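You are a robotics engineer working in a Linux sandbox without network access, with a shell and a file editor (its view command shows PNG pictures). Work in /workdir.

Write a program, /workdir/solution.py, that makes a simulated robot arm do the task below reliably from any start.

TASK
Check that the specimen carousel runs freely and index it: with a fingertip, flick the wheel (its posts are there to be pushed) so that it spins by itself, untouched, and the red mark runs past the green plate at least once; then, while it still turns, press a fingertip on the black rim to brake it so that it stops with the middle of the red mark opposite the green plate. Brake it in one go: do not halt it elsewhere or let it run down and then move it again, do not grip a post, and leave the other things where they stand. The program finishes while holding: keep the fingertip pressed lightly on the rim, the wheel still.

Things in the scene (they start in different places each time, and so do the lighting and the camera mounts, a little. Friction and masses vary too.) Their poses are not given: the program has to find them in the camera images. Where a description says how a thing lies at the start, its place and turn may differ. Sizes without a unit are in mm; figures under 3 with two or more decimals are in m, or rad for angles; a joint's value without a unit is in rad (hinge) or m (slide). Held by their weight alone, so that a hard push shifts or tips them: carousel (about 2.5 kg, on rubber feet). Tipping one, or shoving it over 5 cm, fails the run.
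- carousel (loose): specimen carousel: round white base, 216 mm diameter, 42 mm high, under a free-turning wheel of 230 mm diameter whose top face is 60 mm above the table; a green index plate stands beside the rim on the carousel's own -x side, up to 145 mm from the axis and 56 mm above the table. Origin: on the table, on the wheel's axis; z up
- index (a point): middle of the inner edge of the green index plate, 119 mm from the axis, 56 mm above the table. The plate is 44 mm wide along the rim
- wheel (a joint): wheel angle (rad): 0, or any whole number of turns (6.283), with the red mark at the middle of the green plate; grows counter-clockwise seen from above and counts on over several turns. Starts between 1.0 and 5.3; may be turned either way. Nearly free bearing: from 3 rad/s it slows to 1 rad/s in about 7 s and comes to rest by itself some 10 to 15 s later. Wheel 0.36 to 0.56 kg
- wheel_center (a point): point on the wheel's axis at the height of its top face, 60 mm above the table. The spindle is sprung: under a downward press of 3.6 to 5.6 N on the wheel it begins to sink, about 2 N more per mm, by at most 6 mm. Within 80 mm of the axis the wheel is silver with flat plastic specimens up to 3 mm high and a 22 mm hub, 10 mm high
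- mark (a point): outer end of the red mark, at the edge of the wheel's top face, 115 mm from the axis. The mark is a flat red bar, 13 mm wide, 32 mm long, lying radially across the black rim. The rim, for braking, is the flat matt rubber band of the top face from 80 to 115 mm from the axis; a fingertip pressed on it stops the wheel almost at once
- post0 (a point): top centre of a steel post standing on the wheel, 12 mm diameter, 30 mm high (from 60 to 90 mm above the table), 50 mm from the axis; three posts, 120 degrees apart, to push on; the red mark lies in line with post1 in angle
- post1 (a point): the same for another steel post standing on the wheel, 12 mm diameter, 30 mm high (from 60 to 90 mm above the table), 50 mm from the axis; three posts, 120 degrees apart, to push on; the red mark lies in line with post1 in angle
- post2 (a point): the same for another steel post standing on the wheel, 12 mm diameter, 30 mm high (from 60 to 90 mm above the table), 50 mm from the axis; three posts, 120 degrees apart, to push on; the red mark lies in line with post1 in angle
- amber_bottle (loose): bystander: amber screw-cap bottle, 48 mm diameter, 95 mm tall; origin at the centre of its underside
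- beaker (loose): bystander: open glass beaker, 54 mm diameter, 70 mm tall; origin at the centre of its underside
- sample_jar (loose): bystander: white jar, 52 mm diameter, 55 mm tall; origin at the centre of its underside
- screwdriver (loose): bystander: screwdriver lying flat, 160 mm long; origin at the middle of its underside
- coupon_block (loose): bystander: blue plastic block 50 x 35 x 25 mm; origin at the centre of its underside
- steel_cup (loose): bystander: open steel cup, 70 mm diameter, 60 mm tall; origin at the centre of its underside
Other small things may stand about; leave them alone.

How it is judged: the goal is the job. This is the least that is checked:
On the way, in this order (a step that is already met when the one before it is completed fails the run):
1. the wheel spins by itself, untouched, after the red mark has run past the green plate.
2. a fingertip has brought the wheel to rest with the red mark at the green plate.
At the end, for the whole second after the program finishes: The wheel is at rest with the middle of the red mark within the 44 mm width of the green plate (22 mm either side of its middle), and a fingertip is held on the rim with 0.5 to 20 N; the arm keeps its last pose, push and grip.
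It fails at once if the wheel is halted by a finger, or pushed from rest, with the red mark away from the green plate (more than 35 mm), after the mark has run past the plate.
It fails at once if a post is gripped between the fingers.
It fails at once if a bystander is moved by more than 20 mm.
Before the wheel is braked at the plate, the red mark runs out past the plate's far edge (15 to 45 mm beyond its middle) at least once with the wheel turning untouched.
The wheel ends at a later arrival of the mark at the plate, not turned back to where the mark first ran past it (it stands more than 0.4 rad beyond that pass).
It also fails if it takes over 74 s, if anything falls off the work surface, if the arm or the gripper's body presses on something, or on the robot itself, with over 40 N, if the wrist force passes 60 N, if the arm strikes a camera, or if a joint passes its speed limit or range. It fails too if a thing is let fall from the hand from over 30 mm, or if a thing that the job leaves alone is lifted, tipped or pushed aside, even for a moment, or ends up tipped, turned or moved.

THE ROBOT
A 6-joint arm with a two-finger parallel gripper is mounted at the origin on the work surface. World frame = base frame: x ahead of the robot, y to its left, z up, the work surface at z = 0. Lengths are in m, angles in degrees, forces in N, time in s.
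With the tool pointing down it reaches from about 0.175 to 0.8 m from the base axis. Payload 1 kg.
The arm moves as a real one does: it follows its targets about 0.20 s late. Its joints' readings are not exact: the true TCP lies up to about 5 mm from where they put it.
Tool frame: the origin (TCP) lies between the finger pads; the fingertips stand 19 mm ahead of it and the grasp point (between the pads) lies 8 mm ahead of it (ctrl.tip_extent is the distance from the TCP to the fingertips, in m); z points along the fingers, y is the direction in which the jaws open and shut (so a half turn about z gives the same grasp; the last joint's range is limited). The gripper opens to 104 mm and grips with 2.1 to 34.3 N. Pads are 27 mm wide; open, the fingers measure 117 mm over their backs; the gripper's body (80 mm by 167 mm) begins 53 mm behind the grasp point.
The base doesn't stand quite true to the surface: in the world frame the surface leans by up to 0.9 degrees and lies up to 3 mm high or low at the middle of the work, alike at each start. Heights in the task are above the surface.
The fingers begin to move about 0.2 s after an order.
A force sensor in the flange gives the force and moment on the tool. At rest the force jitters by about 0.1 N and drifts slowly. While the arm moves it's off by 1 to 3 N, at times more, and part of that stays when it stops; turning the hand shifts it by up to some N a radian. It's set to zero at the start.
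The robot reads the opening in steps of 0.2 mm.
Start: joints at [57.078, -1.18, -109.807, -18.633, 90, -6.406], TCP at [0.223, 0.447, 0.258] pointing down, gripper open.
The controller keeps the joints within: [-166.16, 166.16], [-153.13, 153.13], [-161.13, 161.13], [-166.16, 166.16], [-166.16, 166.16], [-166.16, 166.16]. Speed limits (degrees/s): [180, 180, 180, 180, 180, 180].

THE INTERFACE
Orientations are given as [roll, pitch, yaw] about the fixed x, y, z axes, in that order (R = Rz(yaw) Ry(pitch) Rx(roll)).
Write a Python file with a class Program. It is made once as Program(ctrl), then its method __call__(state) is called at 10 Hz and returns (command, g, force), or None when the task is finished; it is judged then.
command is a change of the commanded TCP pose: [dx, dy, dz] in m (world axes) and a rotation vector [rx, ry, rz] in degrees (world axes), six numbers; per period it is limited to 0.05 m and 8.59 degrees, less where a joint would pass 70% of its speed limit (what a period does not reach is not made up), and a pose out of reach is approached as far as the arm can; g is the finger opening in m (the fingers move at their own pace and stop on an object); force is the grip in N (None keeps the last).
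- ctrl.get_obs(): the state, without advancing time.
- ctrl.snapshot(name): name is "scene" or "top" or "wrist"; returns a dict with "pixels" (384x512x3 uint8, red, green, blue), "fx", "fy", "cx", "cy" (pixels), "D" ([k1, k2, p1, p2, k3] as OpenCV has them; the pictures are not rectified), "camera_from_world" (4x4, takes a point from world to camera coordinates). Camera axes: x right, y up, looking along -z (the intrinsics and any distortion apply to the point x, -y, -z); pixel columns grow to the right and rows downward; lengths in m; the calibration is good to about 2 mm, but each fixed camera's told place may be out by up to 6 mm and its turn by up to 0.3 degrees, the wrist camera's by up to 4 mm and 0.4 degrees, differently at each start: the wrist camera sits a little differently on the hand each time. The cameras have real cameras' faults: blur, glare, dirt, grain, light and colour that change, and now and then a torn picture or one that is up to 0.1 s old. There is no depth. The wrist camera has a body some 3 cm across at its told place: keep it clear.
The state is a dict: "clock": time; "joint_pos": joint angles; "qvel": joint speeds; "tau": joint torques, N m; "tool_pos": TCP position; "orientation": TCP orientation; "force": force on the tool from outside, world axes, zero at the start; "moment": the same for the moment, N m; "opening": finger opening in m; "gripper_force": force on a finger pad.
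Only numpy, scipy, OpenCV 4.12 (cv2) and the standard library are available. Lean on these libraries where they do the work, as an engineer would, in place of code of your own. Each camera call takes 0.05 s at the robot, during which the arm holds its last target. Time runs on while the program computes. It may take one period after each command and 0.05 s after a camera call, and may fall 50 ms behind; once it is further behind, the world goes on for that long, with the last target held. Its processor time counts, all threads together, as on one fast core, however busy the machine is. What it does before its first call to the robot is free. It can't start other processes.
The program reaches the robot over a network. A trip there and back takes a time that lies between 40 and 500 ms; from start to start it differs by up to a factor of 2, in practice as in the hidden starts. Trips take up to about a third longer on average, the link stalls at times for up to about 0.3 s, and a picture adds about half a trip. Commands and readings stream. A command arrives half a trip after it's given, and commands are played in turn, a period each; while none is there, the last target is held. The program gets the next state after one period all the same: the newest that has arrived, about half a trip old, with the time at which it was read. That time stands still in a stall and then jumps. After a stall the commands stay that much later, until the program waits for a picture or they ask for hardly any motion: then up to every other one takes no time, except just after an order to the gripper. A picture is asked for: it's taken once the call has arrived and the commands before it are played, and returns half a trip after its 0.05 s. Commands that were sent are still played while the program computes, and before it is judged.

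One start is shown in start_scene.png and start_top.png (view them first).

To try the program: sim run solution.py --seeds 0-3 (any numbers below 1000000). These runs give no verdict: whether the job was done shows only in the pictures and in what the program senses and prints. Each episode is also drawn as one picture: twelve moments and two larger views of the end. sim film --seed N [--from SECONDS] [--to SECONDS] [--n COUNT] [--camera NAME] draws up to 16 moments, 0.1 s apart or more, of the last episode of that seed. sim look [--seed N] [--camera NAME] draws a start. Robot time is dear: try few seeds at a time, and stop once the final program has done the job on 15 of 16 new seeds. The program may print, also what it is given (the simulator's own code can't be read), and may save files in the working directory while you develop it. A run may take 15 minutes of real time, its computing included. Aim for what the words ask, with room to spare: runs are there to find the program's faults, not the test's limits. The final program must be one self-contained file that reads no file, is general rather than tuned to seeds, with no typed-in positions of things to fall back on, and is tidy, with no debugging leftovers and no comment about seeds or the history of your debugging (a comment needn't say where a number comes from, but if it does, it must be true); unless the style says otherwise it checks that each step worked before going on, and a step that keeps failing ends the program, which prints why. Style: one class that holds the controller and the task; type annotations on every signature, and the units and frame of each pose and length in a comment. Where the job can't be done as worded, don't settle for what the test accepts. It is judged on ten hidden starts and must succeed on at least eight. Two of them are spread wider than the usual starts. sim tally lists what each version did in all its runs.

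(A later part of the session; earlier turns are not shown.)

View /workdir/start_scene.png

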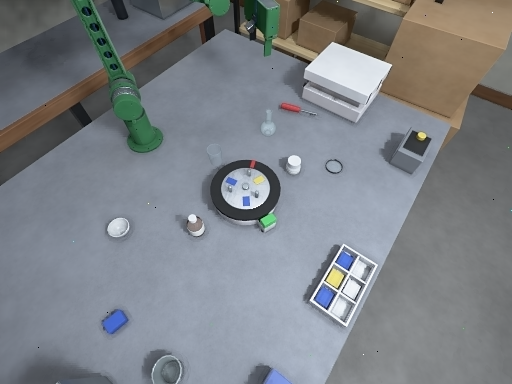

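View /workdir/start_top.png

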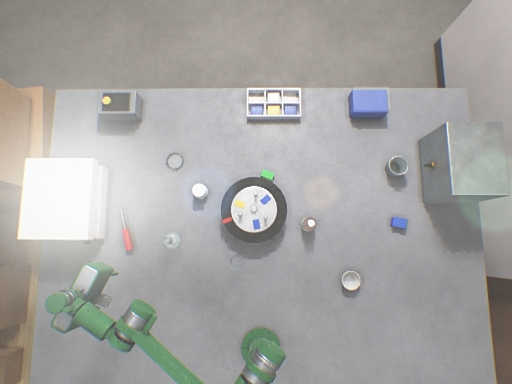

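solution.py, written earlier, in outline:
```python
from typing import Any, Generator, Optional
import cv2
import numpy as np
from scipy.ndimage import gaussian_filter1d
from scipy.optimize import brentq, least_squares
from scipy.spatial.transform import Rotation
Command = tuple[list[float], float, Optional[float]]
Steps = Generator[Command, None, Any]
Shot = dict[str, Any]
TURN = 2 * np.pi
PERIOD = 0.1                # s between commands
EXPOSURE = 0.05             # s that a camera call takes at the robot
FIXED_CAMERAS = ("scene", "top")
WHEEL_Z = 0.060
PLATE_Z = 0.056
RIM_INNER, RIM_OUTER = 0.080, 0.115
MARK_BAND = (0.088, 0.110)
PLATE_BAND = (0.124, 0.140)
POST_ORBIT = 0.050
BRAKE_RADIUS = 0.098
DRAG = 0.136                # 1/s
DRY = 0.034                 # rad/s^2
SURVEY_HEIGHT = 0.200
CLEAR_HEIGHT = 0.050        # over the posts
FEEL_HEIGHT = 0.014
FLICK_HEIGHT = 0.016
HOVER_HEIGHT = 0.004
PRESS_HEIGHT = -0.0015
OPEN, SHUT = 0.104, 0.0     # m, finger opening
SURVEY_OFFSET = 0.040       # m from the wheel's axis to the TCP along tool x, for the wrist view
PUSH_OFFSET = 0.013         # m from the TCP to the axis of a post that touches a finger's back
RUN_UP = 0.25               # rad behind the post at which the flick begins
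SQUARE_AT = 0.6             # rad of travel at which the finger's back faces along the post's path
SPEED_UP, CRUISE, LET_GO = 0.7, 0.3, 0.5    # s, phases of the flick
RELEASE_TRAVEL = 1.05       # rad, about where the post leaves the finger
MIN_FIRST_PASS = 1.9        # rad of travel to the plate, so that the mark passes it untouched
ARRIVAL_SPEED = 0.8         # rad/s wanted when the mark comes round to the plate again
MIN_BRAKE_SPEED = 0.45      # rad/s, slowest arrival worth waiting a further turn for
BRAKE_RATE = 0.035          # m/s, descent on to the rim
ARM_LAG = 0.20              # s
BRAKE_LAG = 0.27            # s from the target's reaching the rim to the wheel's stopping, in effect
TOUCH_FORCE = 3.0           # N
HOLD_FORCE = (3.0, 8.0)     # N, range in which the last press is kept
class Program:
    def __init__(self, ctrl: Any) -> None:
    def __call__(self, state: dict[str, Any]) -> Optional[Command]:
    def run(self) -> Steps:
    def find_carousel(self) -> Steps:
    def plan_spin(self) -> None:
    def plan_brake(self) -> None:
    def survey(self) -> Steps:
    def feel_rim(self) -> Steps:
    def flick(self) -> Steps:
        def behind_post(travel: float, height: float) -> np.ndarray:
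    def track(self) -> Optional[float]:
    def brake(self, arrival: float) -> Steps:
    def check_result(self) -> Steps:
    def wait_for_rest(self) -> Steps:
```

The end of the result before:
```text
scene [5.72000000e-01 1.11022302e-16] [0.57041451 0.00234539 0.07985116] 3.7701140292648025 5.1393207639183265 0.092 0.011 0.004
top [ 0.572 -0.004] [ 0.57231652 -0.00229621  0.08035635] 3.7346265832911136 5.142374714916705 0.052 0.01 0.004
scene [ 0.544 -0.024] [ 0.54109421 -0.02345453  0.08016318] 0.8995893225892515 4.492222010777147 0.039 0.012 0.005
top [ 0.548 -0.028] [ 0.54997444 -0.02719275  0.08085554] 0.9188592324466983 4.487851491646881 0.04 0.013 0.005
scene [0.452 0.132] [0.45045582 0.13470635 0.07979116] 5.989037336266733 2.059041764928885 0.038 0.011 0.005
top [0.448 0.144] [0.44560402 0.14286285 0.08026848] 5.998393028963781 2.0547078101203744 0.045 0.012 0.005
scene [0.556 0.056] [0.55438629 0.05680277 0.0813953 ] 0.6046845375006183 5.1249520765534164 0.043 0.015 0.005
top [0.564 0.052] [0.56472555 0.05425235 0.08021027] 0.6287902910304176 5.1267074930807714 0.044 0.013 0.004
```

```bash
cd /workdir; cat solution.py devtail.py > dev.py; time sim run dev.py --seeds 0; python3 -c "import matplotlib"
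```

```text
seed 0: ran (27.77 s, 0.1 s of it while the program computed)
  peaks (forces smoothed over 0.04 s; joint_speed as a share of its limit): {'wrist_N': 5.92, 'joint_speed': 0.23}
  printed:
    arrive 24.22 now 23.57 speed 1.44 trip 0.083 coast [-1.141  3.238  0.135  0.034] plan 2.35 first 4.51
    Holding the rim with 3.9 N.
    Done: wheel still, mark -8.0 mm from the plate's middle.
    log 52765 centre [0.5539 0.0535] {'scene': (array([0.4, 3.3]), 0.612), 'top': (array([10.8,  0.8]), 0.629)} touch 0.0778
seed 0 drawn, picture: /workdir/pics/film_5_0.png
1 run

real	0m50.368s
user	0m0.041s
sys	0m0.012s
Traceback (most recent call last):
  File "<string>", line 1, in <module>
    import matplotlib
ModuleNotFoundError: No module named 'matplotlib'
```

View /workdir/pics/film_5_0.png

```bash
cd /workdir; cat > an.py <<'E'
import numpy as np,pickle,sys
from solution import *
np.set_printoptions(precision=3,suppress=True,linewidth=170)
L=pickle.load(open('data/r_%s.pkl'%sys.argv[1],'rb'))
for st,now,tg,ph in L['st']:
    if any(k in ph for k in sys.argv[2:]): print('%.2f %.2f'%(st['clock'],now),ph,(tg*1000).round(1),(st['tool_pos']*1000).round(1),st['force'].round(1))
t,tr,e,c=L['fit'][-1]; r=L['v']['release_time']; print(r)
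print(np.c_[t,tr,(tr-Program.coasting(c,t-r)[0])/Program.coasting(c,t-r)[1]].T)
print(''.join(s[0][0] for s in L['shots']))
E
python3 an.py 52765 feel flick brake
```

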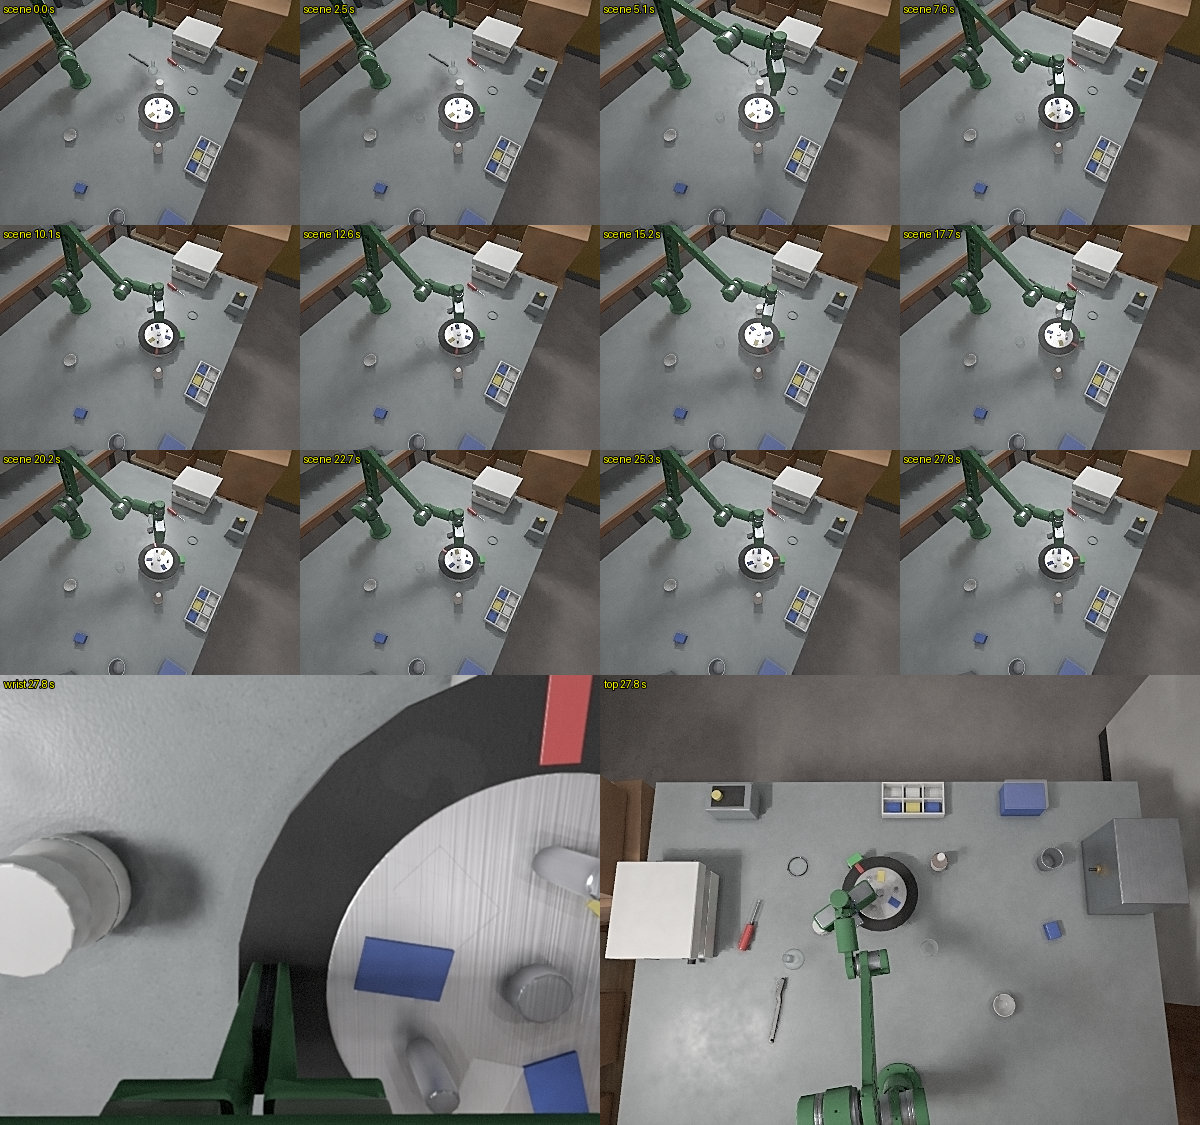

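```text
5.29 5.78 feel_rim/move [589.7  80.1 275.6] [591.5  80.8 279.8] [ 1.7 -1.2  0.1]
5.88 5.88 feel_rim/move [583.   84.  265.6] [591.8  80.1 279.8] [ 2.3 -0.8 -0.4]
5.99 5.99 feel_rim/move [572.4  90.  250.1] [591.9  80.  279.8] [ 2.4 -0.5 -0.7]
6.08 6.09 feel_rim/move [559.2  97.6 230.6] [591.6  80.  278.3] [ 2.3  0.2 -0.9]
6.19 6.19 feel_rim/move [544.5 106.  209. ] [587.4  80.8 271.4] [ 2.6 -2.1  0.5]
6.29 6.29 feel_rim/move [529.8 114.4 187.4] [580.3  84.  260.4] [ 1.8 -1.8  1.2]
6.39 6.39 feel_rim/move [516.5 121.9 167.9] [570.   90.6 244.9] [ 2.4 -1.7 -0.3]
6.48 6.49 feel_rim/move [506.  128.  152.4] [558.6  97.4 227.5] [ 1.5 -1.9  0.3]
6.58 6.59 feel_rim/move [499.2 131.8 142.4] [545.9 105.2 208.6] [ 1.8 -1.1  0.2]
6.68 6.69 feel_rim/move [496.9 133.1 139. ] [530.6 115.7 186.6] [ 3.8 -1.   0.2]
6.78 6.79 feel_rim/move [496.9 133.1 137.2] [518.1 122.8 169.1] [ 1.3 -1.3 -0.5]
6.88 6.89 feel_rim/move [496.9 133.1 132.3] [508.4 128.1 156. ] [ 3.2 -0.9  0.9]
6.99 6.99 feel_rim/move [496.9 133.1 124.8] [501.8 131.6 146.9] [ 2.2 -1.  -0.6]
7.08 7.09 feel_rim/move [496.9 133.1 116. ] [499.4 133.  142.7] [ 2.1 -0.6  0.5]
7.19 7.19 feel_rim/move [496.9 133.1 107.2] [498.  133.8 137.4] [ 2.5 -0.3  0.2]
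7.29 7.29 feel_rim/move [496.9 133.1  99.7] [497.5 134.  131.3] [ 1.5 -1.6 -0.3]
7.38 7.39 feel_rim/move [496.9 133.1  94.8] [497.2 134.1 124.2] [ 2.5 -1.   0.2]
7.49 7.49 feel_rim/move [496.9 133.1  93. ] [496.9 134.2 115.2] [ 2. -0.  1.]
7.59 7.59 feel_rim/settle/wait [496.9 133.1  93. ] [496.8 134.2 107.2] [ 2.3 -0.6 -0.6]
7.67 7.69 feel_rim/settle/wait [496.9 133.1  93. ] [496.7 134.2 101.7] [ 1.5 -0.5 -0.3]
7.79 7.79 feel_rim/settle/wait [496.9 133.1  93. ] [496.6 134.2  96.8] [ 2.4 -0.1 -0.3]
7.88 7.89 feel_rim/settle/wait [496.9 133.1  93. ] [496.7 134.2  95.1] [ 2.4 -0.9  0.6]
7.99 7.99 feel_rim/mean_lift/wait [496.9 133.1  93. ] [496.8 134.3  94.4] [ 2.1 -1.3 -0. ]
8.09 8.09 feel_rim/mean_lift/wait [496.9 133.1  93. ] [496.8 134.3  94.1] [ 2.5 -0.6  0.3]
8.19 8.19 feel_rim/mean_lift/wait [496.9 133.1  93. ] [496.8 134.3  94. ] [ 2.6 -0.7  0.3]
8.29 8.29 feel_rim/mean_lift/wait [496.9 133.1  93. ] [496.8 134.3  94. ] [ 2.3 -0.8  0.3]
8.38 8.39 feel_rim [496.9 133.1  92.6] [496.8 134.3  93.9] [ 2.3 -1.   0.1]
8.49 8.49 feel_rim [496.9 133.1  92.2] [496.7 134.3  93.9] [ 2.4 -1.   0.4]
8.59 8.59 feel_rim [496.9 133.1  91.8] [496.7 134.3  93.9] [ 2.3 -0.9  0.3]
8.68 8.69 feel_rim [496.9 133.1  91.4] [496.7 134.3  93.7] [ 2.2 -1.1  0.3]
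8.79 8.79 feel_rim [496.9 133.1  91. ] [496.7 134.3  93.3] [ 2.5 -0.9  0.2]
8.89 8.89 feel_rim [496.9 133.1  90.6] [496.7 134.3  93. ] [ 2.1 -0.7  0.3]
8.99 8.99 feel_rim [496.9 133.1  90.2] [496.7 134.3  92.6] [ 2.  -1.2  0.6]
9.09 9.09 feel_rim [496.9 133.1  89.8] [496.7 134.3  92.2] [ 1.4 -1.4  0.3]
9.19 9.19 feel_rim [496.9 133.1  89.4] [496.7 134.3  91.8] [ 1.8 -1.6  0.4]
9.29 9.29 feel_rim [496.9 133.1  89. ] [496.7 134.3  91.4] [ 2.2 -1.3  0.4]
9.38 9.39 feel_rim [496.9 133.1  88.6] [496.7 134.3  91. ] [ 2.4 -0.8  0.1]
9.45 9.49 feel_rim [496.9 133.1  88.2] [496.7 134.3  90.8] [ 1.9 -1.   0.1]
9.58 9.59 feel_rim [496.9 133.1  87.8] [496.7 134.3  90.2] [ 2.  -1.2  0.1]
9.69 9.69 feel_rim [496.9 133.1  87.4] [496.7 134.3  89.8] [ 2.1 -1.6  0. ]
9.79 9.79 feel_rim [496.9 133.1  87. ] [496.7 134.3  89.4] [ 1.9 -1.6  0. ]
9.88 9.89 feel_rim [496.9 133.1  86.6] [496.7 134.3  89.1] [ 2.1 -1.5  0.4]
9.99 9.99 feel_rim [496.9 133.1  86.2] [496.7 134.3  88.6] [ 1.8 -1.8  0.6]
10.07 10.09 feel_rim [496.9 133.1  85.8] [496.7 134.3  88.3] [ 1.8 -1.3  0.5]
10.18 10.19 feel_rim [496.9 133.1  85.4] [496.7 134.3  87.8] [ 2.4 -1.   0.3]
10.28 10.29 feel_rim [496.9 133.1  85. ] [496.7 134.3  87.4] [ 2.5 -1.5  0.2]
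10.38 10.39 feel_rim [496.9 133.1  84.6] [496.7 134.3  87. ] [ 2.  -1.3  0.4]
10.49 10.49 feel_rim [496.9 133.1  84.2] [496.7 134.3  86.6] [ 2.2 -0.9  0. ]
10.58 10.59 feel_rim [496.9 133.1  83.8] [496.7 134.3  86.2] [ 2.2 -0.9  0.3]
10.68 10.69 feel_rim [496.9 133.1  83.4] [496.7 134.3  85.8] [ 2.6 -1.   0.5]
10.79 10.79 feel_rim [496.9 133.1  83. ] [496.7 134.3  85.4] [ 1.8 -1.1  0.6]
10.89 10.89 feel_rim [496.9 133.1  82.6] [496.7 134.3  85. ] [ 2.1 -0.8  0.9]
10.99 10.99 feel_rim [496.9 133.1  82.2] [496.7 134.3  84.6] [ 2.2 -0.6 -0.1]
11.08 11.09 feel_rim [496.9 133.1  81.8] [496.7 134.3  84.2] [ 2.1 -1.1 -0.4]
11.18 11.19 feel_rim [496.9 133.1  81.4] [496.7 134.3  83.9] [ 1.6 -1.1 -0.5]
11.29 11.29 feel_rim [496.9 133.1  81. ] [496.7 134.3  83.4] [ 1.2 -1.2 -0.6]
11.38 11.39 feel_rim [496.9 133.1  80.6] [496.7 134.3  83.1] [ 1.3 -1.3 -0.5]
11.48 11.49 feel_rim [496.9 133.1  80.2] [496.7 134.3  82.6] [ 1.6 -0.9 -0.9]
11.59 11.59 feel_rim [496.9 133.1  79.8] [496.7 134.3  82.2] [ 1.9 -0.5 -0.1]
11.69 11.69 feel_rim [496.9 133.1  79.4] [496.7 134.3  81.8] [ 1.8 -0.9  0.1]
11.78 11.79 feel_rim [496.9 133.1  79. ] [496.7 134.3  81.4] [ 2.6 -1.  -0.2]
11.88 11.89 feel_rim [496.9 133.1  78.6] [496.7 134.3  81.1] [ 2.4 -1.1 -0.5]
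11.99 11.99 feel_rim [496.9 133.1  78.2] [496.7 134.3  80.6] [ 2.8 -0.9 -0.4]
12.08 12.09 feel_rim [496.9 133.1  77.8] [496.7 134.3  80.2] [ 2.6 -1.  -0.3]
12.18 12.19 feel_rim [496.9 133.1  77.4] [496.7 134.3  79.8] [ 2.5 -0.9 -0.5]
12.29 12.29 feel_rim [496.9 133.1  77. ] [496.8 134.3  79.4] [ 1.9 -0.5  0.1]
12.39 12.39 feel_rim [496.9 133.1  76.6] [496.9 134.4  79.2] [ 1.5 -0.2  0.9]
12.47 12.49 feel_rim [496.9 133.1  76.2] [497.  134.5  79. ] [ 1.6 -0.1  1.5]
12.59 12.59 feel_rim [496.9 133.1  75.8] [497.1 134.6  78.7] [1.7 0.3 1.8]
12.69 12.69 feel_rim [496.9 133.1  75.4] [497.1 134.6  78.4] [1.4 0.1 2.5]
12.78 12.79 feel_rim [496.9 133.1  75. ] [497.2 134.7  78.2] [1.5 0.7 3.1]
12.89 12.89 feel_rim/mean_lift/wait [496.9 133.1  75. ] [497.3 134.8  77.8] [1.3 0.3 4.2]
12.99 12.99 feel_rim/mean_lift/wait [496.9 133.1  75. ] [497.3 134.8  77.4] [1.3 0.  4.9]
13.09 13.09 feel_rim/mean_lift/wait [496.9 133.1  75. ] [497.2 134.8  77. ] [1.3 0.7 5.4]
13.19 13.19 feel_rim/mean_lift/wait [496.9 133.1  75. ] [497.2 134.8  76.8] [1.1 0.8 5.7]
13.28 13.29 flick/move [496.9 133.1  82.7] [497.3 134.8  76.7] [0.8 0.3 5.6]
13.38 13.39 flick/move [496.9 133.1 101.4] [497.3 134.9  76.7] [0.8 0.5 5.6]
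13.47 13.49 flick/move [496.9 133.1 120.1] [497.3 134.9  76.7] [0.6 0.5 5.8]
13.59 13.59 flick/move [496.9 133.1 127.8] [495.7 133.7  78.7] [ 3.2 -1.2  0.9]
13.68 13.69 flick/move [503.7 131.1 127.8] [493.8 133.1  85.9] [ 2.5 -1.  -1. ]
13.78 13.79 flick/move [521.4 125.9 127.8] [494.4 133.4 100.8] [ 2.  -0.9  0.4]
13.89 13.89 flick/move [543.3 119.4 127.8] [495.3 133.6 114.5] [ 1.7 -0.7 -0.2]
13.97 13.99 flick/move [561.1 114.2 127.8] [498.2 133.1 120.4] [ 0.5 -0.6  1.6]
14.08 14.09 flick/move [567.8 112.2 127.8] [509.5 130.4 125.9] [ 1.4 -0.4  1.6]
14.18 14.19 flick/settle/wait [567.8 112.2 127.8] [525.5 125.8 127.5] [ 1.9 -1.1  0.2]
14.28 14.29 flick/settle/wait [567.8 112.2 127.8] [542.8 120.6 128.1] [ 3.3 -1.8 -0. ]
14.39 14.39 flick/settle/wait [567.8 112.2 127.8] [556.7 115.  128.2] [ 3.4 -2.5 -0.4]
14.49 14.49 flick/settle/wait [567.8 112.2 127.8] [563.2 112.2 128.2] [ 3.3 -1.7  0. ]
14.59 14.59 flick/settle/wait [567.8 112.2 127.8] [565.8 112.5 128.3] [ 2.9 -1.9 -1. ]
14.68 14.69 flick/settle/wait [567.8 112.2 127.8] [566.6 113.3 128.4] [ 3.4 -1.8 -1.1]
14.78 14.79 flick/settle/wait [567.8 112.2 127.8] [566.8 115.  128.5] [ 3.4 -1.6 -0.1]
14.89 14.89 flick/settle/wait [567.8 112.2 127.8] [567.2 114.6 128.6] [ 3.3 -2.4 -0.2]
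14.97 14.99 flick/mean_lift/wait [567.8 112.2 127.8] [567.3 114.5 128.6] [ 3.  -2.1 -0.4]
15.09 15.09 flick/mean_lift/wait [567.8 112.2 127.8] [567.5 114.1 128.6] [ 2.7 -2.   0.2]
15.19 15.19 flick/mean_lift/wait [567.8 112.2 127.8] [567.6 113.8 128.6] [ 2.9 -2.1  0.2]
15.28 15.29 flick/mean_lift/wait [567.8 112.2 127.8] [567.6 113.5 128.6] [ 3.  -2.3  0. ]
15.38 15.39 flick [567.8 112.2 127.8] [567.7 113.4 128.6] [ 2.7 -2.6 -0.2]
15.47 15.49 flick [567.8 112.2 125.8] [567.7 113.3 128.6] [ 2.7 -2.5 -0.3]
15.57 15.59 flick [567.8 112.2 123.8] [567.7 113.3 128.6] [ 2.7 -2.7  0. ]
15.69 15.69 flick [567.8 112.2 121.8] [567.7 113.3 128.5] [ 3.1 -2.4 -0.2]
15.79 15.79 flick [567.8 112.2 119.8] [567.9 113.3 127.9] [ 3.3 -1.7 -0.6]
15.89 15.89 flick [567.8 112.2 117.8] [568.5 113.4 126.9] [ 2.8 -1.6 -0.2]
15.99 15.99 flick [567.8 112.2 115.8] [568.6 113.4 125.2] [ 2.6 -1.6  0.1]
16.08 16.09 flick [567.8 112.2 113.8] [568.3 113.3 123. ] [ 3.6 -1.8 -0.1]
16.19 16.19 flick [567.8 112.2 111.8] [568.  113.3 120.6] [ 4.  -2.3 -0.4]
16.29 16.29 flick [567.8 112.2 109.8] [567.9 113.3 118.5] [ 3.  -2.2  0.2]
16.38 16.39 flick [567.8 112.2 107.8] [567.8 113.3 116.6] [ 2.5 -2.2 -0.1]
16.48 16.49 flick [567.8 112.2 105.8] [567.8 113.3 114.7] [ 4.  -1.6 -0.1]
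16.59 16.59 flick [567.8 112.2 103.8] [567.7 113.3 112.4] [ 3.1 -1.9 -0.3]
16.69 16.69 flick [567.8 112.2 101.8] [567.7 113.3 110.8] [ 2.4 -1.6 -0.3]
16.77 16.79 flick [567.8 112.2  99.8] [567.7 113.3 109.4] [ 3.1 -1.9 -0.4]
16.88 16.89 flick [567.8 112.2  97.8] [567.7 113.3 107.3] [ 4.1 -2.6  0.5]
16.98 16.99 flick [567.8 112.2  95.8] [567.7 113.3 105.3] [ 3.6 -2.4  0.2]
17.09 17.09 flick [567.8 112.2  93.8] [567.7 113.3 103.1] [ 3.4 -1.8  1.1]
17.19 17.19 flick/settle/wait [567.8 112.2  93.8] [567.7 113.3 101.1] [ 3.3 -1.8 -0.3]
17.29 17.29 flick/settle/wait [567.8 112.2  93.8] [567.7 113.3  99.1] [ 3.3 -2.4 -0.3]
17.38 17.39 flick/settle/wait [567.8 112.2  93.8] [567.7 113.3  97.3] [ 3.5 -2.9 -0.3]
17.49 17.49 flick/settle/wait [567.8 112.2  93.8] [567.6 113.3  95.6] [ 2.9 -3.3 -0.7]
17.57 17.59 flick [568.6 111.9  93.8] [567.7 113.3  95.1] [ 2.5 -2.9 -1.2]
17.68 17.69 flick [570.9 110.9  93.8] [567.7 113.3  94.8] [ 2.2 -2.7 -1.1]
17.79 17.79 flick [574.6 108.9  93.8] [567.7 113.3  94.7] [ 2.3 -2.5 -1. ]
17.89 17.89 flick [579.5 105.7  93.8] [567.7 113.3  94.5] [ 2.8 -1.8 -1.1]
17.98 17.99 flick [585.2 100.7  93.8] [567.8 112.9  93.7] [ 2.7 -2.2 -0. ]
18.09 18.09 flick [591.1  93.5  93.8] [570.1 111.9  93.8] [ 2.7 -2.   0.4]
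18.19 18.19 flick [596.1  83.9  93.8] [573.8 110.   94.2] [ 1.8 -2.9 -0.8]
18.29 18.29 flick [599.   72.5  93.8] [578.5 106.8  94.4] [ 4.1 -2.1 -0.1]
18.38 18.39 flick [599.3  60.8  93.8] [583.  102.9  94.5] [ 3.3 -1.1  0.8]
18.49 18.49 flick [596.8  49.3  93.8] [589.4  95.1  94.6] [ 3.1 -1.4 -0.1]
18.59 18.59 flick [592.3  39.7 100.6] [594.   86.2  94.6] [ 2.5 -1.2 -0.1]
18.69 18.69 flick [587.4  33.1 107.4] [597.   75.6  94.7] [ 3.  -1.7 -0.5]
18.79 18.79 flick [583.3  28.9 114.2] [598.3  65.2  94.6] [3.8 1.4 0.7]
18.89 18.89 flick [580.7  26.6 121. ] [596.5  53.8  95.8] [ 4.2 -2.1 -0.3]
18.98 18.99 flick [579.7  25.8 127.8] [593.3  43.  100. ] [ 3.1 -2.1 -1.3]
20.68 23.57 brake/brake [496.9 133.1  81.8] [496.9 134.1 100. ] [ 2.5 -1.2 -0.8]
23.67 23.67 brake/brake [496.9 133.1  81.4] [496.7 134.3  82.7] [ 2.  -0.5  0.1]
23.77 23.77 brake/brake [496.9 133.1  77.6] [496.7 134.3  82.7] [ 2.1 -0.5  0.3]
23.87 23.88 brake/brake [496.9 133.1  76.3] [496.7 134.3  82.6] [ 1.8 -0.5  0.3]
23.97 23.98 brake/brake/wait [496.9 133.1  76.3] [496.8 134.3  82.2] [ 1.7 -0.6 -0.3]
24.06 24.08 brake/brake/wait [496.9 133.1  76.3] [496.7 134.3  80.5] [ 2.2 -1.  -1.1]
24.06 24.18 brake/brake/wait [496.9 133.1  76.3] [496.7 134.3  80.5] [ 2.2 -1.  -1.1]
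24.06 24.28 brake/brake/wait [496.9 133.1  76.3] [496.7 134.3  80.5] [ 2.2 -1.  -1.1]
24.37 24.38 brake/brake/mean_lift/wait [496.9 133.1  76.3] [497.3 134.7  78.2] [ 1.8 -0.7  3.4]
24.47 24.48 brake/brake/mean_lift/wait [496.9 133.1  76.3] [497.3 134.7  78. ] [ 1.2 -0.8  3.8]
24.50 24.58 brake/brake/mean_lift/wait [496.9 133.1  76.3] [497.2 134.7  78. ] [ 1.1 -0.8  3.8]
24.67 24.68 brake/brake/mean_lift/wait [496.9 133.1  76.3] [497.1 134.7  77.8] [0.8 0.1 4.5]
18.872266666666686
[[20.825 20.985 21.144 21.318 21.5   21.66  21.833 22.008 22.292 22.483 22.633 22.817 22.983 23.475]
 [ 4.358  4.66   5.13   5.551  5.844  6.295  6.629  6.985  7.335  7.856  8.235  8.56   8.855  9.63 ]
 [ 0.001 -0.033  0.007  0.018 -0.032  0.016  0.    -0.002 -0.111 -0.033  0.02   0.015  0.016 -0.016]]
ssstttssswwwsssssssssssssstsssssss
```

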